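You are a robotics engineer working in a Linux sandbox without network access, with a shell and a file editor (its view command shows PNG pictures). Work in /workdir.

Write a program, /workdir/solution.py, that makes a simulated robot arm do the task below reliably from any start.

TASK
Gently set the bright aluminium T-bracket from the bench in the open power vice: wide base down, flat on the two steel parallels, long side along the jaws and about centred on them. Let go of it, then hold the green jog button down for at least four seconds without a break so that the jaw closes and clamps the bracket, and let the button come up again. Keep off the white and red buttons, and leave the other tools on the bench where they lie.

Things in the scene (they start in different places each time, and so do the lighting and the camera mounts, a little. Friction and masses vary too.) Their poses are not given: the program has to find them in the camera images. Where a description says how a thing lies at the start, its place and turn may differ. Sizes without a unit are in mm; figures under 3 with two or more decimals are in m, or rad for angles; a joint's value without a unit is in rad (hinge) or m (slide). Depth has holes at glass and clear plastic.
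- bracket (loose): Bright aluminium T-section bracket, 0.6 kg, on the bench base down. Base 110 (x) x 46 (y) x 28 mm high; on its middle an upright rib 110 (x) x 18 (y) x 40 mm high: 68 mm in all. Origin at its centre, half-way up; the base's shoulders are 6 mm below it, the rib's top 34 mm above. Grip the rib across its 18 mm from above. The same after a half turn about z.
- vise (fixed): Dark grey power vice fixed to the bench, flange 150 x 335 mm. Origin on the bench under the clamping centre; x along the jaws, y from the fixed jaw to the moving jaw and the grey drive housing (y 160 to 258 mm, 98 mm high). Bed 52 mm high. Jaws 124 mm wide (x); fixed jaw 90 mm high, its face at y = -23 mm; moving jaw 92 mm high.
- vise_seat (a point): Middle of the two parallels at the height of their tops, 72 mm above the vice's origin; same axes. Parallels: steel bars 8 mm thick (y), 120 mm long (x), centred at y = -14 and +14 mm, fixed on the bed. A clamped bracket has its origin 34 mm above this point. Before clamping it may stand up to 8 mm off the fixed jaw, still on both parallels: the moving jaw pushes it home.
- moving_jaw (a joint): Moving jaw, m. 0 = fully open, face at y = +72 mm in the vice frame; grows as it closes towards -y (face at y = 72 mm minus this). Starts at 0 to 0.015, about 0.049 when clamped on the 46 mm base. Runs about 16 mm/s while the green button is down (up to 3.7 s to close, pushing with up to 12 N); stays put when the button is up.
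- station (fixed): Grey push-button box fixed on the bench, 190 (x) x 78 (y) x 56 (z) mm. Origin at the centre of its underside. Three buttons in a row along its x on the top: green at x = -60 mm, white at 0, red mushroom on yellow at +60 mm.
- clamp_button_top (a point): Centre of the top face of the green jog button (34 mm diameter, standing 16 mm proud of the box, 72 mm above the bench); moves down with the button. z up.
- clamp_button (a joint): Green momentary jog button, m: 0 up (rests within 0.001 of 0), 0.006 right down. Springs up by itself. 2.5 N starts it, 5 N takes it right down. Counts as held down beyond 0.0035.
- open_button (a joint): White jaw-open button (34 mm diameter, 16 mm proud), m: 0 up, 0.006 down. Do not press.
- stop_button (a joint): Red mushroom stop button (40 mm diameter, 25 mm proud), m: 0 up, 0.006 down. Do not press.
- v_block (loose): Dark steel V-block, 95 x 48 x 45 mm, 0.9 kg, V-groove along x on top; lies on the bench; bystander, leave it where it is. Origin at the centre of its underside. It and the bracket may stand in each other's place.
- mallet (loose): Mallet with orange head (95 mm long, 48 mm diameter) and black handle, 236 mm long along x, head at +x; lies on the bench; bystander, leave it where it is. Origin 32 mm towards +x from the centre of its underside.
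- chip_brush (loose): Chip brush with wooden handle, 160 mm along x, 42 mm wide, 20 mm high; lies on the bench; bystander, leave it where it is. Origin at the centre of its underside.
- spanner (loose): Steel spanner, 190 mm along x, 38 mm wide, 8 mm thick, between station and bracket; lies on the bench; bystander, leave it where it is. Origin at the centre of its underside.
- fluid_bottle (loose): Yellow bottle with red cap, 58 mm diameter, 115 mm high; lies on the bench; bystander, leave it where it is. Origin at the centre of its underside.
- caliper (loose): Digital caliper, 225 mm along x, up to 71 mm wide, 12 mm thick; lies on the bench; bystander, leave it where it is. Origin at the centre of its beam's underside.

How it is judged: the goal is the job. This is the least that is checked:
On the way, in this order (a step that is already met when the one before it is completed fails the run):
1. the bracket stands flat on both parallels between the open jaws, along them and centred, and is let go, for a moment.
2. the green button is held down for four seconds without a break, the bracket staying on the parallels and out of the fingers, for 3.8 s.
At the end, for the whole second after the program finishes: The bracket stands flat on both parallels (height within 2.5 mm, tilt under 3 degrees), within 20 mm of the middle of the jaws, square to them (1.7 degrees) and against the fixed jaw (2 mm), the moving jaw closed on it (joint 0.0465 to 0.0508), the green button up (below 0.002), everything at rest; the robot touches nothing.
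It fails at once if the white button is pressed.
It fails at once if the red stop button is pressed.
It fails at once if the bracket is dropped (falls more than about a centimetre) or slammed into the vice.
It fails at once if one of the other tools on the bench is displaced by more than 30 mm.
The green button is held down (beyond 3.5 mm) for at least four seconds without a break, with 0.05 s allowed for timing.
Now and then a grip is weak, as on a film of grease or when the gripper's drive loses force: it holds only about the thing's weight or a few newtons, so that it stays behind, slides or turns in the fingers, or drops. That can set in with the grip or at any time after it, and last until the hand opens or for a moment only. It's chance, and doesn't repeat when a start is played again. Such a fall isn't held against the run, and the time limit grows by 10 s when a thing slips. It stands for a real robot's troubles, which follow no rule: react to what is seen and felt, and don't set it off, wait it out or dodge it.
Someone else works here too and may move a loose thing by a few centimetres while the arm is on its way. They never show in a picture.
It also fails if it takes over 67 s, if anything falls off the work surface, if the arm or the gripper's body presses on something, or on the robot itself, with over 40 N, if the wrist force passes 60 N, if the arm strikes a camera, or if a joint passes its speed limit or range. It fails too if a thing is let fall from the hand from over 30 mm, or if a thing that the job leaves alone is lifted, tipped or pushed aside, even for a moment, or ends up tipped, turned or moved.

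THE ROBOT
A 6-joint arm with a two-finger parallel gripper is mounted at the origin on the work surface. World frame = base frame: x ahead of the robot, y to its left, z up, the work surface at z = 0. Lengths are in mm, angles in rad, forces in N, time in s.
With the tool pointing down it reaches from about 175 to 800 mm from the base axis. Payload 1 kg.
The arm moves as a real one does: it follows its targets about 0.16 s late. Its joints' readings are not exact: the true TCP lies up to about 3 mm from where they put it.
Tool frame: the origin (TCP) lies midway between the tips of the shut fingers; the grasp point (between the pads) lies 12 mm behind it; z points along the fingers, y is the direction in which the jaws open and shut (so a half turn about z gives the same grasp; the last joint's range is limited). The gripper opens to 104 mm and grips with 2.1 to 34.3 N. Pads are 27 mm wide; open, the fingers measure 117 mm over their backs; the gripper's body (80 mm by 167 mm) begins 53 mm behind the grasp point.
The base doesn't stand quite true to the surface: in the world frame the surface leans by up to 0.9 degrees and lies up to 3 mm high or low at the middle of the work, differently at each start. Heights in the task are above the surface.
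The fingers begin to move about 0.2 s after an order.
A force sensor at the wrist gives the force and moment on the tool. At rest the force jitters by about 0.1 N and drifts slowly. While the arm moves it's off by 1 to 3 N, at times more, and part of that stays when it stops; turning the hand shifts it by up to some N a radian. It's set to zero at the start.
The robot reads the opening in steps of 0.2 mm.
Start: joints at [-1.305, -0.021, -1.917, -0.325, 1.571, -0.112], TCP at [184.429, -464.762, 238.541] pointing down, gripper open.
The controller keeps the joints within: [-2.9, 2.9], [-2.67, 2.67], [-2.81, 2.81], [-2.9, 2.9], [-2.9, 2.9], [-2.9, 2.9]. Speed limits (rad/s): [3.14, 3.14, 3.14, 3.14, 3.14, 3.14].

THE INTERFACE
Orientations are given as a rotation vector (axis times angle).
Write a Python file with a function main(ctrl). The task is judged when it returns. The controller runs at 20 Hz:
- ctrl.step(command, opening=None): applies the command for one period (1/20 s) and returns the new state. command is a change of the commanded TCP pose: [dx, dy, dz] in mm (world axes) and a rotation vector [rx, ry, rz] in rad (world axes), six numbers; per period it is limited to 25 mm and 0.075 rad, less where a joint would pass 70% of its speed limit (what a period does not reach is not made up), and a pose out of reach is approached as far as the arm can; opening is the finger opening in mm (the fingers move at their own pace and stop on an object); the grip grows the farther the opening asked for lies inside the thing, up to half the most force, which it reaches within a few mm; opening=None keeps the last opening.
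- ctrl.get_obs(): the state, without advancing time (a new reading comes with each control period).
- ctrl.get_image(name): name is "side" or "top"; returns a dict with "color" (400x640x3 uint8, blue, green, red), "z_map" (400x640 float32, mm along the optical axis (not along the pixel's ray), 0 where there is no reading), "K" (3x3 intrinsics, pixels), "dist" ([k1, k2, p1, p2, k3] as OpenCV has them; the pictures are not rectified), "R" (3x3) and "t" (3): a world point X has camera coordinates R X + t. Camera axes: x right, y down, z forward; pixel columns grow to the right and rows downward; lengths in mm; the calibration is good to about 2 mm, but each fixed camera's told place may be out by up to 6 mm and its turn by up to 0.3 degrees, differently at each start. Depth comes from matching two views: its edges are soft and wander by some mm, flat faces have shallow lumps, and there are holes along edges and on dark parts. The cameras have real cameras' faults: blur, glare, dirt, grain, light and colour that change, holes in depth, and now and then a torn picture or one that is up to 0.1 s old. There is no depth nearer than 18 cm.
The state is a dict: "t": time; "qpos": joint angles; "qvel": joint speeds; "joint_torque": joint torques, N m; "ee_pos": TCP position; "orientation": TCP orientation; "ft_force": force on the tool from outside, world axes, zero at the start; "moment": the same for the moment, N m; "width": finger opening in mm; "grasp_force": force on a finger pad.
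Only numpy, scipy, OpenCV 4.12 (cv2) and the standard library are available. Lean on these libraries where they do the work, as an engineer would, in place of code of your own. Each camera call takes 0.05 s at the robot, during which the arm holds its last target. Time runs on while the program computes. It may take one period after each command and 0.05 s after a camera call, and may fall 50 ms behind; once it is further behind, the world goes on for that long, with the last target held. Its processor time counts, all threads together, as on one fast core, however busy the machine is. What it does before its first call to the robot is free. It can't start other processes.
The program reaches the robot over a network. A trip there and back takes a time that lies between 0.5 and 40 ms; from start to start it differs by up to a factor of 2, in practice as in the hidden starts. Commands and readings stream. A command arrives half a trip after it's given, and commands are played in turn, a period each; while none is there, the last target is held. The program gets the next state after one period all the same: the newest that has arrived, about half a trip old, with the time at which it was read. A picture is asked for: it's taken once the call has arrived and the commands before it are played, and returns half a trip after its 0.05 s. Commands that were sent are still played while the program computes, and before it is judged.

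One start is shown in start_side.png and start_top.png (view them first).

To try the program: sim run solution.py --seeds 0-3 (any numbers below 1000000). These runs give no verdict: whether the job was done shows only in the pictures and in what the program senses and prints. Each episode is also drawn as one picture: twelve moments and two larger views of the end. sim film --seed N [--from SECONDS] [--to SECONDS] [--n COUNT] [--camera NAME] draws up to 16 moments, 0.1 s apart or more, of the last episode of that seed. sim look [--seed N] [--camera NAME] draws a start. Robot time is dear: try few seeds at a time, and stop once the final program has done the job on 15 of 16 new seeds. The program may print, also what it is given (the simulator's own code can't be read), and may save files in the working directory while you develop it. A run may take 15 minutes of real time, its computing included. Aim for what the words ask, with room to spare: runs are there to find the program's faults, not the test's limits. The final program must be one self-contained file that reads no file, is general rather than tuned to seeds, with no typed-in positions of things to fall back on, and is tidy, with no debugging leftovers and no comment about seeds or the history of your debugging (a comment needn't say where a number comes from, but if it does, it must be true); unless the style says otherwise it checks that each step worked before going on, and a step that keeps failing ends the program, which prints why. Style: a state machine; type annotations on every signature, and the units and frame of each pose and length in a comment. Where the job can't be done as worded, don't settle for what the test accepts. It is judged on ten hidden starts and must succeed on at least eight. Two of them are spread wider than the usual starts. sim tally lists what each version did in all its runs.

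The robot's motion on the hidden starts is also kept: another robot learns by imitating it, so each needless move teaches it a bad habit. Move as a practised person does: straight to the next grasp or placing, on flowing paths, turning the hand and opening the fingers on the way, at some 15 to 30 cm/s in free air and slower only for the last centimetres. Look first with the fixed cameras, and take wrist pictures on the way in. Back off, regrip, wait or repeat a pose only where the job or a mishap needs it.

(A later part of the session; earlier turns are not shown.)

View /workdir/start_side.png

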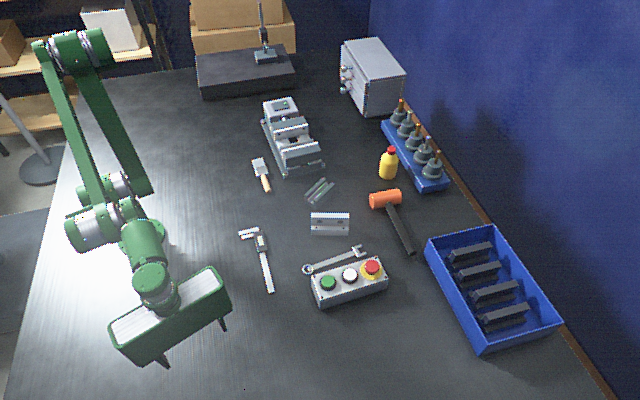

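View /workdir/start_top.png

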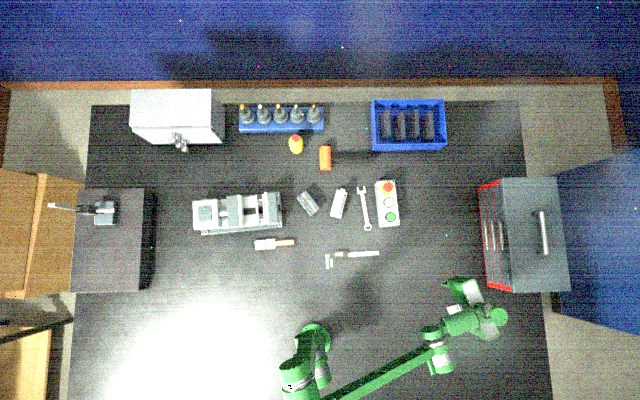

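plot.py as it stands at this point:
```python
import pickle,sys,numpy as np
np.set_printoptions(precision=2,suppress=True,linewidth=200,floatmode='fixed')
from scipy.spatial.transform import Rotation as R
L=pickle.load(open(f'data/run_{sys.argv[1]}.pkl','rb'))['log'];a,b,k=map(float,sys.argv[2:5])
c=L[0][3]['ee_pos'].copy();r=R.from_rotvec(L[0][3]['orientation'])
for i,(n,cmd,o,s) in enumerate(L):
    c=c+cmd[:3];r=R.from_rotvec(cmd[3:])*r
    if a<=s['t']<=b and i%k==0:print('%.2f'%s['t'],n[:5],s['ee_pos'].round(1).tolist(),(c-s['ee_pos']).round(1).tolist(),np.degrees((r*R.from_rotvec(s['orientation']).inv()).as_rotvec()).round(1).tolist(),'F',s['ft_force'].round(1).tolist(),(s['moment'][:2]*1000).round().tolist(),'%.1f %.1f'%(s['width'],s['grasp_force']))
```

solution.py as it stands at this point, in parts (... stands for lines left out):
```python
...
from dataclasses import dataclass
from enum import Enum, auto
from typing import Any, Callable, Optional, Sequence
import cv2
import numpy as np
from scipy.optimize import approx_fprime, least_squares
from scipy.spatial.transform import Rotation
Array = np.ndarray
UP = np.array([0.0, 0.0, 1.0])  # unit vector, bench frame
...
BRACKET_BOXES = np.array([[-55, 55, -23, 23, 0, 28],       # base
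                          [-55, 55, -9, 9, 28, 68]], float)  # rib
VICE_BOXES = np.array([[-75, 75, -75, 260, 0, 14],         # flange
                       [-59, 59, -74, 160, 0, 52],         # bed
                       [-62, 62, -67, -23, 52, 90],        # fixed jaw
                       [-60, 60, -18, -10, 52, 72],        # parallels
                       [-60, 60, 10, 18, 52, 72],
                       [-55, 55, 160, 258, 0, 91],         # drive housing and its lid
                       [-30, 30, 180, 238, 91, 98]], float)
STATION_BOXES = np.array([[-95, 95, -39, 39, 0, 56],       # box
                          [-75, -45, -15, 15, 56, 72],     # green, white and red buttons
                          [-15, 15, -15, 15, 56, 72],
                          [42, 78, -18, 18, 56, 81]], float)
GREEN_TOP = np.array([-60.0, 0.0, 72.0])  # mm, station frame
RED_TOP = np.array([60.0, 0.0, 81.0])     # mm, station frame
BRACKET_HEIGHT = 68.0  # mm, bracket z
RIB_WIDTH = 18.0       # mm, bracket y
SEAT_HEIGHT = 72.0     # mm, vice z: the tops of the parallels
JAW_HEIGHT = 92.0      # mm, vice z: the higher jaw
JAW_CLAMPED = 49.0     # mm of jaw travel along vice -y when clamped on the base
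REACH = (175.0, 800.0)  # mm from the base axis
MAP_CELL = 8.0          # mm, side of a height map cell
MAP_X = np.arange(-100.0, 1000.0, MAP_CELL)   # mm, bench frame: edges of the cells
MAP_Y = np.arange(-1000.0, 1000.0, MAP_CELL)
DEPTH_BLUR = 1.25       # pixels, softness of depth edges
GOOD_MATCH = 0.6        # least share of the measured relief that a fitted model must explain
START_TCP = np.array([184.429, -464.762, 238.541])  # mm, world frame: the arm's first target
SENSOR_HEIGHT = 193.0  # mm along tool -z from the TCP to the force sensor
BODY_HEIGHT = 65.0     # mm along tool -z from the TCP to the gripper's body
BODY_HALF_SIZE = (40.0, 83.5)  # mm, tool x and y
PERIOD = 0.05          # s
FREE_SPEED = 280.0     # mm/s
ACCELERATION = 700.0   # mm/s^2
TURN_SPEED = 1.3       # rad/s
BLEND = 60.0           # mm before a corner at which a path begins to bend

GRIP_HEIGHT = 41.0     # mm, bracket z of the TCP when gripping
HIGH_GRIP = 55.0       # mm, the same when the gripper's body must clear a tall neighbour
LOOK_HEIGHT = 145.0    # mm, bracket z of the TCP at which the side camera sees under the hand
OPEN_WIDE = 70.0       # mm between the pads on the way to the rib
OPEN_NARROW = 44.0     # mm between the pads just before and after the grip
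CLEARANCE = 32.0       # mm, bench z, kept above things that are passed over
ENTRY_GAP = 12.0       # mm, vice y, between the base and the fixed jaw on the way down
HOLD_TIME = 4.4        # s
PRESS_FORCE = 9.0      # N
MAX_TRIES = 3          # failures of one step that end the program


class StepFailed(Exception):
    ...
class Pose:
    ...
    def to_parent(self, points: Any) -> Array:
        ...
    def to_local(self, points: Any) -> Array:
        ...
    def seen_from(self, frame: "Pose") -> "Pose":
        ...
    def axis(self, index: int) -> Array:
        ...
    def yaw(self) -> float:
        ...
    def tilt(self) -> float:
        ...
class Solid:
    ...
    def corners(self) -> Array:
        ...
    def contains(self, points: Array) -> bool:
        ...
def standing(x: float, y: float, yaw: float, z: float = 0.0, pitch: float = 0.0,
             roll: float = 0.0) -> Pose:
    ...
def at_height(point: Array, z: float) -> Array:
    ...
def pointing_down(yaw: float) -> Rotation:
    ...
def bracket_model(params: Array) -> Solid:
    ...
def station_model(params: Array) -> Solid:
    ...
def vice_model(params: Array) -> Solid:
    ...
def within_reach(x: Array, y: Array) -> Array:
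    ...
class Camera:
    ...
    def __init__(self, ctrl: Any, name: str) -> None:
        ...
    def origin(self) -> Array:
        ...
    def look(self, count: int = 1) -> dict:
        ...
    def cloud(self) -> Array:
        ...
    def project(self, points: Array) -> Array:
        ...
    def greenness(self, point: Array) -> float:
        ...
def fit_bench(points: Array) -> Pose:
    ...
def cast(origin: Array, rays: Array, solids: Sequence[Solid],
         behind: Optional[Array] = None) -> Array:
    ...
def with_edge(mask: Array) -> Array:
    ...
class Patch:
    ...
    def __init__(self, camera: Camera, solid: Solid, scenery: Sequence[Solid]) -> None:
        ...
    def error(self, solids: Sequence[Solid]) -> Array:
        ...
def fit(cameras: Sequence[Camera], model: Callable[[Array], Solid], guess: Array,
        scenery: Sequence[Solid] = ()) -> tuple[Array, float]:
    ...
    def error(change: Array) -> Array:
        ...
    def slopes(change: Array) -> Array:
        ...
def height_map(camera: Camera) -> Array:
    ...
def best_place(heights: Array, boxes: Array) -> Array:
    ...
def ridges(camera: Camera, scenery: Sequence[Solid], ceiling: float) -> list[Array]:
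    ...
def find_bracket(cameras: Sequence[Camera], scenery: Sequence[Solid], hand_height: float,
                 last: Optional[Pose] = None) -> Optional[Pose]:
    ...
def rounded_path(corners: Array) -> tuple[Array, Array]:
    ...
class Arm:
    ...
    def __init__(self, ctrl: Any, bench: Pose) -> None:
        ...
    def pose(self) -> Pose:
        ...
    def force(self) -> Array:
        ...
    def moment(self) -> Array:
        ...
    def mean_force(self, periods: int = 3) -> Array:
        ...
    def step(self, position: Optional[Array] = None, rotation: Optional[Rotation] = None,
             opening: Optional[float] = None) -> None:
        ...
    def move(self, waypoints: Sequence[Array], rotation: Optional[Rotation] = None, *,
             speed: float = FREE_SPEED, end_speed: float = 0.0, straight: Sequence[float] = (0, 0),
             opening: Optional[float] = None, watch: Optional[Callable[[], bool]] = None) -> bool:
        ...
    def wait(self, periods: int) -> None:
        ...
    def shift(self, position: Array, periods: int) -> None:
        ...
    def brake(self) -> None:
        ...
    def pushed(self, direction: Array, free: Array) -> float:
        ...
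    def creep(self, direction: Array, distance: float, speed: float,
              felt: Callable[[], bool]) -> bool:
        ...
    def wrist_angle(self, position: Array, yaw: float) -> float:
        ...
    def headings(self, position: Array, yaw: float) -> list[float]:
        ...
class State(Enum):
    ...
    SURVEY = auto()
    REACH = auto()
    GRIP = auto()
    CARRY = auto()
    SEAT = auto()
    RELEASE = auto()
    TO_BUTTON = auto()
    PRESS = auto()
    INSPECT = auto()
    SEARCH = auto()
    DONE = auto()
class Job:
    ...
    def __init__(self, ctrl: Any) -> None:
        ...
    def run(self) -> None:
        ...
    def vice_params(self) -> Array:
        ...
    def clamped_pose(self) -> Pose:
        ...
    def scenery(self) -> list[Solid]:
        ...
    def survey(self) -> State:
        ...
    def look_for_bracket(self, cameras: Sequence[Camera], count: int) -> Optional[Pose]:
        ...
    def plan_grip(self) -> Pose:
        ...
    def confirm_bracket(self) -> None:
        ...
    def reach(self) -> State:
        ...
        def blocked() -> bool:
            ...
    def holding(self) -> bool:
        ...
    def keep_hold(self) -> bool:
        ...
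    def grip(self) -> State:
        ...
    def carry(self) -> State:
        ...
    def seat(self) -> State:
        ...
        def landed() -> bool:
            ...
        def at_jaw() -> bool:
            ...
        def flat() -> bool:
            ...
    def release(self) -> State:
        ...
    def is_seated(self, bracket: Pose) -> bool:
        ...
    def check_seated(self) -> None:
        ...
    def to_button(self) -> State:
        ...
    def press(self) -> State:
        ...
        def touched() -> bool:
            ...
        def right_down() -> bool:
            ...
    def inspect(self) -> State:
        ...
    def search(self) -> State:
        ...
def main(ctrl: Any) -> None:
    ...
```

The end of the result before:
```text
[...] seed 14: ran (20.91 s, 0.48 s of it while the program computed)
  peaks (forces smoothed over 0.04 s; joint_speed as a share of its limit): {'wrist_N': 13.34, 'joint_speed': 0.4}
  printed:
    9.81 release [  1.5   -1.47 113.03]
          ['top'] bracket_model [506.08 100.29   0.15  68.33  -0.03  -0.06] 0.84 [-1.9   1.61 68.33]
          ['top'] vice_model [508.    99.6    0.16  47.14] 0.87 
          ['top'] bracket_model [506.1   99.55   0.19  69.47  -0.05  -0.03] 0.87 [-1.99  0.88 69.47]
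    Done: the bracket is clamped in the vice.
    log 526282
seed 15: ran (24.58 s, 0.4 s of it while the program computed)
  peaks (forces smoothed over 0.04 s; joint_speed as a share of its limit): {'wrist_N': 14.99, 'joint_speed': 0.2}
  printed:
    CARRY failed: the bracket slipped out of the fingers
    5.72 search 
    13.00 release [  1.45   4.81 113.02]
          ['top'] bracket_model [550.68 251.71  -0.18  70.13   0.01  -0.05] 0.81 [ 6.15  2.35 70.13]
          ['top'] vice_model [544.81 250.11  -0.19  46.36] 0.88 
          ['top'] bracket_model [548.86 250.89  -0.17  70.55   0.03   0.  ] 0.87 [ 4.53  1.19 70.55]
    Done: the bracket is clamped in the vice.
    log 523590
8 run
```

```bash
cd /workdir; sed -i 's/^ENTRY_GAP = 12.0/ENTRY_GAP = 13.0/' solution.py; cat > inj.py <<'E'

_st=_C.step;_n=[0]
def _k():return int(abs([i for i in _L['img'] if i[1]=='side'][0][2]['t'][0]*1000))
def _step(s,c,o=None):
    k=_k();j=_J[0]
    if _cur[0] in('carry','seat'):
        p=j.vice.to_local(j.arm.pose.position)
        if (_n[0] or (k==522931 and p[1]>-215) or (k==516637 and _cur[0]=='seat' and p[2]<140)) and _n[0]<=3:
            _n[0]+=1;o=26 if _n[0]<=3 else 0.0
    return _st(s,c,o)
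_C.step=_step
_cb=Job.confirm_bracket;_once=[]
def _c(s):
    _cb(s)
    if _once:return
    _once.append(1)
    if _k()==514144:s.tall=s.bracket.to_parent([[0,80,110]]*5)
    if _k()==502515:s.entry_gap=-7.0
    if _k()==494921:s.bracket=Pose(s.bracket.to_parent([22,0,0]),s.bracket.rotation)
Job.confirm_bracket=_c
E
cat solution.py devtail.py inj.py > devinj.py; (sim run devinj.py --seeds 0-2;  sim run devinj.py --seeds 4-5) | grep -v drawn
```

```text
seed 0: ran (20.67 s, 0.43 s of it while the program computed)
  peaks (forces smoothed over 0.04 s; joint_speed as a share of its limit): {'wrist_N': 16.26, 'joint_speed': 0.3}
  printed:
    0.00 survey 
          ['top', 'side'] bracket_model [632.44 -72.38   1.32] 0.79 
          ['top', 'side'] bracket_model [632.38 -72.61   1.32] 0.79 
    0.89 reach 
          ['side'] bracket_model [631.95 -70.42   1.33] 0.76 
          ['side'] bracket_model [631.8  -70.68   1.33] 0.76 
    4.33 grip 
    5.03 carry 
    7.22 seat 
    9.88 release [  1.59   2.91 126.2 ]
    10.18 to_button 
          ['top'] bracket_model [454.98 207.33  -0.24  71.27  -0.    -0.05] 0.86 [-1.03 -1.09 71.27]
    12.85 press 
    19.05 inspect 
          ['top'] vice_model [456.82 208.36  -0.23  47.43] 0.86 
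          ['top'] bracket_model [455.39 207.45  -0.2   72.53  -0.03   0.  ] 0.86 [-0.65 -0.88 72.53]
    Done: the bracket is clamped in the vice.
    log 514144
seed 1: ran (23.77 s, 0.42 s of it while the program computed)
  peaks (forces smoothed over 0.04 s; joint_speed as a share of its limit): {'wrist_N': 14.57, 'joint_speed': 0.35}
  printed:
    0.00 survey 
          ['top', 'side'] bracket_model [ 417.47 -152.81    1.37] 0.83 
          ['top', 'side'] bracket_model [ 417.52 -152.37    1.38] 0.83 
    0.94 reach 
          ['side'] bracket_model [ 417.42 -153.46    1.39] 0.81 
          ['side'] bracket_model [ 417.47 -153.46    1.38] 0.81 
    3.89 grip 
    4.59 carry 
    6.79 seat 
    SEAT failed: the fixed jaw was not felt
    8.09 search 
    8.09 carry 
    8.89 seat 
    12.54 release [  2.29  -1.22 112.82]
    12.84 to_button 
          ['top'] bracket_model [485.56 144.53  -0.06  70.22   0.06  -0.08] 0.83 [ 3.19 -0.63 70.22]
    15.88 press 
    22.08 inspect 
          ['top'] vice_model [482.58 145.28  -0.1   46.14] 0.88 
          ['top'] bracket_model [484.83 146.61  -0.08  72.77   0.05   0.  ] 0.88 [ 2.24  1.37 72.77]
    Done: the bracket is clamped in the vice.
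    log 502515
seed 2: ran (19.73 s, 0.46 s of it while the program computed)
  peaks (forces smoothed over 0.04 s; joint_speed as a share of its limit): {'wrist_N': 18.92, 'joint_speed': 0.44}; upsets: ['bracket was moved 19 mm at 2.8 s']
  printed:
    0.00 survey 
          ['top', 'side'] bracket_model [529.4  -31.34   0.74] 0.84 
          ['top', 'side'] bracket_model [529.42 -31.33   0.74] 0.84 
    0.93 reach 
          ['side'] bracket_model [547.9  -37.62   0.78] 0.85 
          ['side'] bracket_model [547.78 -37.78   0.78] 0.85 
          ['side'] bracket_model [548.55 -38.97   0.78] 0.83 
          ['side'] bracket_model [548.51 -39.17   0.78] 0.83 
    4.51 grip 
    5.21 carry 
    7.26 seat 
    8.46 release [  2.94   7.32 124.63]
    8.76 to_button 
          ['top'] bracket_model [472.84 272.64  -0.02  72.79   0.08  -0.07] 0.83 [-6.9   7.87 72.79]
    11.65 press 
    18.00 inspect 
          ['top'] vice_model [480.7  264.05  -0.    44.1 ] 0.87 
          ['top'] bracket_model [473.18 265.04  -0.01  72.79   0.03  -0.03] 0.86 [-6.55  0.27 72.79]
    Done: the bracket is clamped in the vice.
    log 516637
3 run
seed 4: ran (14.11 s, 0.4 s of it while the program computed)
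  peaks (forces smoothed over 0.04 s; joint_speed as a share of its limit): {'wrist_N': 6.52, 'joint_speed': 0.28}
  printed:
    0.00 survey 
          ['top', 'side'] bracket_model [ 423.66 -104.76    0.26] 0.85 
          ['top', 'side'] bracket_model [ 423.72 -104.81    0.26] 0.85 
    0.93 reach 
          ['side'] bracket_model [ 423.82 -103.09    0.25] 0.86 
          ['side'] bracket_model [ 423.95 -102.96    0.25] 0.86 
    4.03 grip 
    4.72 carry 
    CARRY failed: the bracket slipped out of the fingers
    5.22 search 
          ['side'] bracket_model [ 422.38 -100.15    0.27] 0.87 
          ['side'] bracket_model [ 422.44 -100.16    0.27] 0.87 
    6.00 reach 
          ['side'] bracket_model [ 423.38 -101.18    0.26] 0.85 
          ['side'] bracket_model [ 423.4  -101.22    0.27] 0.85 
    7.30 grip 
    8.00 carry 
    CARRY failed: the bracket slipped out of the fingers
    8.50 search 
          ['side'] bracket_model [420.61 -95.99   0.27] 0.86 
          ['side'] bracket_model [420.5  -96.15   0.26] 0.86 
    9.28 reach 
          ['side'] bracket_model [420.72 -96.55   0.23] 0.87 
          ['side'] bracket_model [420.65 -96.56   0.23] 0.87 
    10.57 grip 
    11.27 carry 
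    CARRY failed: the bracket slipped out of the fingers
    Giving up: CARRY has failed 3 times.
    log 522931
seed 5: ran (35.46 s, 0.53 s of it while the program computed)
  peaks (forces smoothed over 0.04 s; joint_speed as a share of its limit): {'wrist_N': 16.33, 'joint_speed': 0.24}
  printed:
    0.00 survey 
          ['top', 'side'] bracket_model [583.18 -31.49  -0.13] 0.82 
          ['top', 'side'] bracket_model [583.46 -31.47  -0.13] 0.82 
    0.89 reach 
          ['side'] bracket_model [582.93 -29.86  -0.15] 0.85 
          ['side'] bracket_model [582.91 -29.82  -0.16] 0.85 
    4.53 grip 
    5.22 carry 
    7.33 seat 
    10.07 release [  2.     2.31 112.86]
    10.38 to_button 
          ['top'] bracket_model [522.37 272.88  -0.13  69.63  -0.01  -0.08] 0.82 [-20.23  -0.88  69.63]
          ['top', 'side'] bracket_model [524.3  277.61  -0.12  70.81  -0.05   0.04] 0.80 [-18.77   4.01  70.81]
    TO_BUTTON failed: the bracket is not seen standing properly on the parallels
    13.88 search 
          ['side'] bracket_model [542.6  271.81  -0.1 ] 0.00 
          ['top', 'side'] bracket_model [524.73 276.59  -0.1   70.19  -0.02  -0.01] 0.77 [-18.24   3.04  70.19]
          ['top', 'side'] bracket_model [524.76 275.94  -0.1   70.17  -0.01  -0.02] 0.77 [-18.15   2.4   70.17]
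          ['top', 'side'] bracket_model [542.6  271.81  -0.1 ] 0.00 
    16.47 reach 
    19.72 grip 
    20.42 carry 
    21.27 seat 
    24.17 release [  1.41   1.17 111.35]
    24.47 to_button 
          ['top'] bracket_model [541.15 272.06  -0.11  70.55  -0.02  -0.04] 0.84 [-1.46  0.11 70.55]
    27.45 press 
    33.75 inspect 
          ['top'] vice_model [542.54 271.58  -0.1   49.25] 0.86 
          ['top'] bracket_model [543.71 273.16  -0.12  70.56  -0.06  -0.01] 0.87 [ 0.97  1.45 70.56]
    Done: the bracket is clamped in the vice.
    log 494921
2 run
```

```bash
cd /workdir; for r in "4.55 5.3" "7.85 8.55" "11.1 11.8"; do python3 plot.py 522931 $r 1 | tr -d ,; echo; done; python3 - <<'E'
import pickle,itertools
L=pickle.load(open('data/run_522931.pkl','rb'))['log']
print([k for k,_ in itertools.groupby((l[0],l[2]) for l in L if l[2] is not None and l[0]!='grip')])
E
python3 plot.py 523590 5.1 5.8 1 | tr -d ,; sim tally
```

```text
4.58 grip [424.2 -104.8 41.9] [-2.0 1.8 -2.8] [-0.1 0.5 -0.1] F [4.6 -0.2 -0.8] [-114.0 -328.0] 21.5 1.1
4.62 grip [423.9 -105.9 42.0] [-1.7 2.8 -2.9] [0.2 0.4 -0.1] F [2.2 -1.5 2.0] [-172.0 85.0] 17.9 17.5
4.67 grip [424.0 -105.7 42.0] [-1.8 2.7 -2.9] [0.1 0.4 -0.0] F [3.5 -0.8 0.7] [-83.0 -102.0] 17.9 17.1
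4.72 grip [424.0 -105.7 42.0] [-1.8 2.7 -2.9] [0.1 0.4 -0.0] F [3.5 -0.8 0.8] [-71.0 -100.0] 17.9 17.1
4.78 carry [424.0 -105.7 42.0] [-1.8 2.7 -2.0] [0.1 0.4 -0.0] F [3.6 -0.9 0.6] [-78.0 -91.0] 17.9 17.1
4.83 carry [424.0 -105.7 42.0] [-1.7 2.7 0.6] [0.1 0.4 -0.1] F [3.7 -1.1 0.6] [-76.0 -122.0] 18.0 14.4
4.88 carry [424.0 -105.7 42.0] [-1.7 2.7 4.9] [0.1 0.4 -0.1] F [4.2 -1.4 0.8] [-138.0 -208.0] 18.0 12.5
4.92 carry [423.4 -105.4 42.1] [-1.1 2.3 10.9] [0.0 0.3 -0.1] F [4.5 -1.3 -1.1] [-190.0 -292.0] 18.0 12.2
4.97 carry [422.6 -105.1 43.1] [-0.1 2.1 17.7] [-0.0 0.1 -0.2] F [3.8 -1.6 -1.9] [-260.0 -223.0] 18.0 12.2
5.03 carry [422.0 -104.9 45.9] [0.6 1.9 24.4] [-0.1 0.0 -0.2] F [3.7 -1.4 -2.0] [-304.0 -204.0] 18.0 12.2
5.08 carry [421.8 -104.6 50.4] [0.8 1.6 31.1] [-0.1 0.0 -0.2] F [3.5 -0.6 -1.9] [-241.0 -186.0] 18.0 12.2
5.12 carry [421.9 -104.4 56.7] [0.9 1.4 37.8] [-0.2 0.0 -0.2] F [3.8 -0.8 -2.2] [-155.0 -160.0] 18.0 12.2
5.17 carry [422.1 -104.4 64.7] [0.9 1.5 43.5] [-0.2 0.0 -0.2] F [3.8 -1.1 -1.7] [-128.0 -154.0] 17.9 12.2
5.22 carry [422.5 -104.2 74.5] [1.3 2.5 45.8] [-0.3 0.1 -0.2] F [4.3 -0.9 -1.6] [-21.0 -136.0] 11.9 0.0
5.28 searc [423.5 -103.6 86.0] [0.9 2.8 43.3] [-0.4 0.2 -0.3] F [3.7 -0.6 -0.2] [10.0 -133.0] 4.2 0.0

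7.85 grip [422.7 -101.3 42.1] [-1.8 2.9 -3.0] [0.2 0.4 -0.0] F [4.2 -2.4 0.0] [-285.0 -213.0] 21.5 0.8
7.90 grip [422.7 -101.3 42.1] [-1.8 2.8 -3.0] [0.1 0.4 -0.1] F [2.1 -0.1 3.3] [-10.0 153.0] 17.9 17.4
7.95 grip [422.7 -101.2 42.1] [-1.8 2.8 -3.0] [0.1 0.4 -0.1] F [2.6 -0.3 2.1] [-15.0 86.0] 17.9 17.2
8.00 grip [422.7 -101.2 42.1] [-1.8 2.8 -3.0] [0.1 0.4 -0.1] F [2.8 -0.7 1.8] [-42.0 26.0] 17.9 17.2
8.05 carry [422.7 -101.2 42.1] [-1.8 2.8 -2.1] [0.1 0.4 -0.1] F [3.1 -0.6 1.8] [-39.0 24.0] 17.9 17.2
8.10 carry [422.7 -101.2 42.1] [-1.8 2.8 0.5] [0.1 0.4 -0.1] F [3.5 -1.1 1.0] [-66.0 -109.0] 18.0 14.8
8.15 carry [422.7 -101.2 42.1] [-1.7 2.8 4.7] [0.1 0.4 -0.1] F [4.1 -1.4 1.1] [-151.0 -229.0] 18.0 13.0
8.20 carry [422.2 -100.9 42.1] [-1.1 2.5 10.7] [0.0 0.3 -0.1] F [4.8 -1.6 -1.2] [-196.0 -334.0] 18.0 12.8
8.25 carry [421.2 -100.5 43.0] [-0.0 2.1 17.5] [-0.1 0.1 -0.2] F [4.1 -1.2 -1.6] [-226.0 -215.0] 18.0 12.8
8.30 carry [420.6 -100.4 45.7] [0.7 2.0 24.2] [-0.1 0.0 -0.2] F [4.0 -1.4 -1.6] [-314.0 -202.0] 18.0 12.8
8.35 carry [420.4 -100.1 50.2] [0.9 1.7 30.8] [-0.2 0.0 -0.2] F [3.6 -0.9 -1.9] [-238.0 -200.0] 18.0 12.8
8.40 carry [420.5 -99.9 56.4] [1.0 1.5 37.4] [-0.2 0.0 -0.2] F [2.9 -0.8 -2.1] [-148.0 -162.0] 18.0 12.8
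8.45 carry [420.6 -99.8 64.3] [1.1 1.6 43.2] [-0.2 -0.0 -0.2] F [2.9 -1.2 -1.5] [-121.0 -148.0] 17.9 12.8
8.50 carry [420.9 -99.8 73.9] [1.5 2.6 45.7] [-0.3 0.0 -0.3] F [2.1 -1.0 -1.1] [-28.0 -126.0] 12.8 0.0
8.55 searc [421.9 -99.2 85.4] [1.1 2.9 43.3] [-0.5 0.2 -0.3] F [2.7 -0.4 -0.8] [37.0 -148.0] 4.4 0.0

11.12 grip [420.8 -97.4 42.1] [-1.8 2.9 -3.0] [0.2 0.4 -0.1] F [3.9 -2.7 -0.0] [-292.0 -230.0] 21.5 0.8
11.17 grip [420.8 -97.3 42.1] [-1.8 2.9 -2.9] [0.1 0.4 -0.1] F [1.6 -0.4 3.2] [-4.0 159.0] 17.9 17.4
11.22 grip [420.8 -97.2 42.1] [-1.8 2.8 -2.9] [0.1 0.4 -0.1] F [2.6 -0.7 2.1] [-8.0 65.0] 17.9 17.2
11.27 grip [420.8 -97.2 42.1] [-1.8 2.8 -2.9] [0.1 0.4 -0.1] F [3.1 -0.6 1.6] [-44.0 1.0] 17.9 17.2
11.32 carry [420.8 -97.2 42.1] [-1.8 2.8 -2.0] [0.1 0.4 -0.1] F [2.9 -0.6 1.4] [-54.0 -8.0] 17.9 17.2
11.37 carry [420.8 -97.2 42.1] [-1.7 2.8 0.5] [0.1 0.4 -0.1] F [2.8 -0.6 1.6] [-42.0 5.0] 17.9 17.2
11.42 carry [420.8 -97.2 42.1] [-1.7 2.8 4.7] [0.1 0.4 -0.1] F [3.4 -0.9 1.4] [-125.0 -141.0] 17.9 17.2
11.47 carry [420.2 -96.9 42.1] [-1.1 2.5 10.6] [0.0 0.3 -0.1] F [4.5 -1.7 -1.6] [-236.0 -432.0] 17.9 17.2
11.52 carry [419.0 -95.8 42.5] [0.2 1.4 17.8] [-0.3 0.1 0.1] F [4.2 -0.8 -6.0] [-54.0 -234.0] 17.9 17.1
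11.57 carry [417.6 -94.5 44.1] [1.7 0.1 25.6] [-0.6 -0.2 -0.0] F [3.0 -0.4 -7.6] [112.0 -81.0] 17.9 17.1
11.62 carry [416.9 -94.3 48.2] [2.5 -0.0 32.5] [-0.5 -0.3 -0.0] F [3.0 -0.7 -6.6] [-15.0 -146.0] 17.9 17.1
11.67 carry [416.4 -94.3 53.8] [3.2 -0.1 39.5] [-0.6 -0.4 -0.0] F [3.9 -0.3 -7.0] [-3.0 -125.0] 17.9 17.1
11.72 carry [416.3 -94.4 61.4] [3.4 0.2 45.5] [-0.5 -0.4 -0.0] F [3.7 -0.1 -6.9] [-22.0 -141.0] 17.9 17.2
11.77 carry [416.6 -94.7 70.9] [3.9 1.4 48.2] [-0.5 -0.4 -0.1] F [3.7 -0.9 -6.9] [-25.0 -150.0] 17.9 17.1

[('reach', 70.0), ('reach', 44.0), ('carry', 0.0), ('search', 70.0), ('reach', 70.0), ('reach', 44.0), ('carry', 0.0), ('search', 70.0), ('reach', 70.0), ('reach', 44.0), ('carry', 0.0), ('carry', 26), ('carry', 0.0)]
5.12 grip [569.4 -36.8 41.2] [0.5 2.1 -3.6] [0.2 0.5 0.3] F [-1.6 0.5 0.9] [-5.0 -6.0] 18.0 17.3
5.17 grip [569.4 -36.9 41.2] [0.5 2.2 -3.5] [0.2 0.5 -0.0] F [-1.2 0.3 0.4] [-14.0 -106.0] 18.0 17.0
5.22 grip [569.4 -36.9 41.2] [0.5 2.2 -3.5] [0.2 0.5 -0.0] F [-1.1 0.2 0.3] [-12.0 -123.0] 18.0 17.0
5.28 carry [569.4 -36.9 41.2] [0.5 2.2 -2.6] [0.3 0.5 -0.0] F [-1.3 0.1 0.4] [-11.0 -85.0] 18.0 17.0
5.33 carry [569.4 -37.2 41.2] [0.5 2.5 -0.2] [0.3 0.5 0.3] F [-1.6 -0.2 1.2] [-52.0 8.0] 17.9 17.1
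5.38 carry [569.4 -37.2 41.2] [0.5 2.4 4.0] [0.3 0.5 0.3] F [-1.4 0.2 1.0] [-52.0 -12.0] 17.9 17.2
5.42 carry [569.1 -37.2 41.3] [0.8 2.3 9.9] [0.3 0.5 0.2] F [-0.2 -0.3 0.3] [-88.0 -253.0] 17.9 17.2
5.47 carry [567.8 -36.9 41.4] [2.2 2.0 17.3] [0.3 0.1 -0.0] F [-1.4 -0.1 -3.6] [-57.0 -125.0] 17.9 17.2
5.53 carry [566.4 -36.6 42.9] [3.5 1.6 25.1] [0.2 -0.1 -0.0] F [-1.8 0.2 -5.1] [6.0 -19.0] 17.9 17.2
5.58 carry [565.9 -36.5 47.0] [4.1 1.4 31.9] [0.2 -0.2 -0.0] F [-1.5 0.5 -5.4] [-33.0 -80.0] 17.9 17.1
5.62 carry [565.5 -36.5 53.0] [4.4 1.1 38.5] [0.2 -0.2 -0.0] F [-1.8 0.1 -5.7] [-21.0 -49.0] 17.9 17.1
5.67 carry [565.6 -36.4 60.8] [4.3 1.0 44.2] [0.2 -0.2 -0.0] F [-1.5 -0.2 -5.2] [9.0 -57.0] 17.9 17.1
5.72 carry [566.3 -36.6 71.1] [3.5 2.1 46.2] [0.2 -0.1 0.0] F [-1.6 -0.2 -1.4] [7.0 -39.0] 9.6 0.0
5.78 searc [568.1 -36.9 84.0] [1.7 3.2 42.3] [0.3 0.2 0.0] F [-1.4 -0.4 0.5] [-10.0 -76.0] 3.3 0.0
version 1, cap.py: 6 runs, on seeds 0-5; peak wrist force 0 N, highest fall 0 mm, largest shift of a thing to be left alone 0 mm
version 2, dev.py: 2 runs, on seeds 0-1; peak wrist force 35 N, highest fall 0 mm, largest shift of a thing to be left alone 0 mm
version 3, dev.py: 6 runs, on seeds 2-7; peak wrist force 17 N, highest fall 0 mm, largest shift of a thing to be left alone 0 mm
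version 4, devinj.py: 4 runs, on seeds 0-2,4; peak wrist force 63 N, highest fall 17 mm, largest shift of a thing to be left alone 0 mm
version 5, dev.py: 8 runs, on seeds 8-15; peak wrist force 17 N, highest fall 0 mm, largest shift of a thing to be left alone 0 mm
version 6, devinj.py: 5 runs, on seeds 0-2,4-5; peak wrist force 19 N, highest fall 80 mm, largest shift of a thing to be left alone 0 mm
The program as it stands hasn't run.
```

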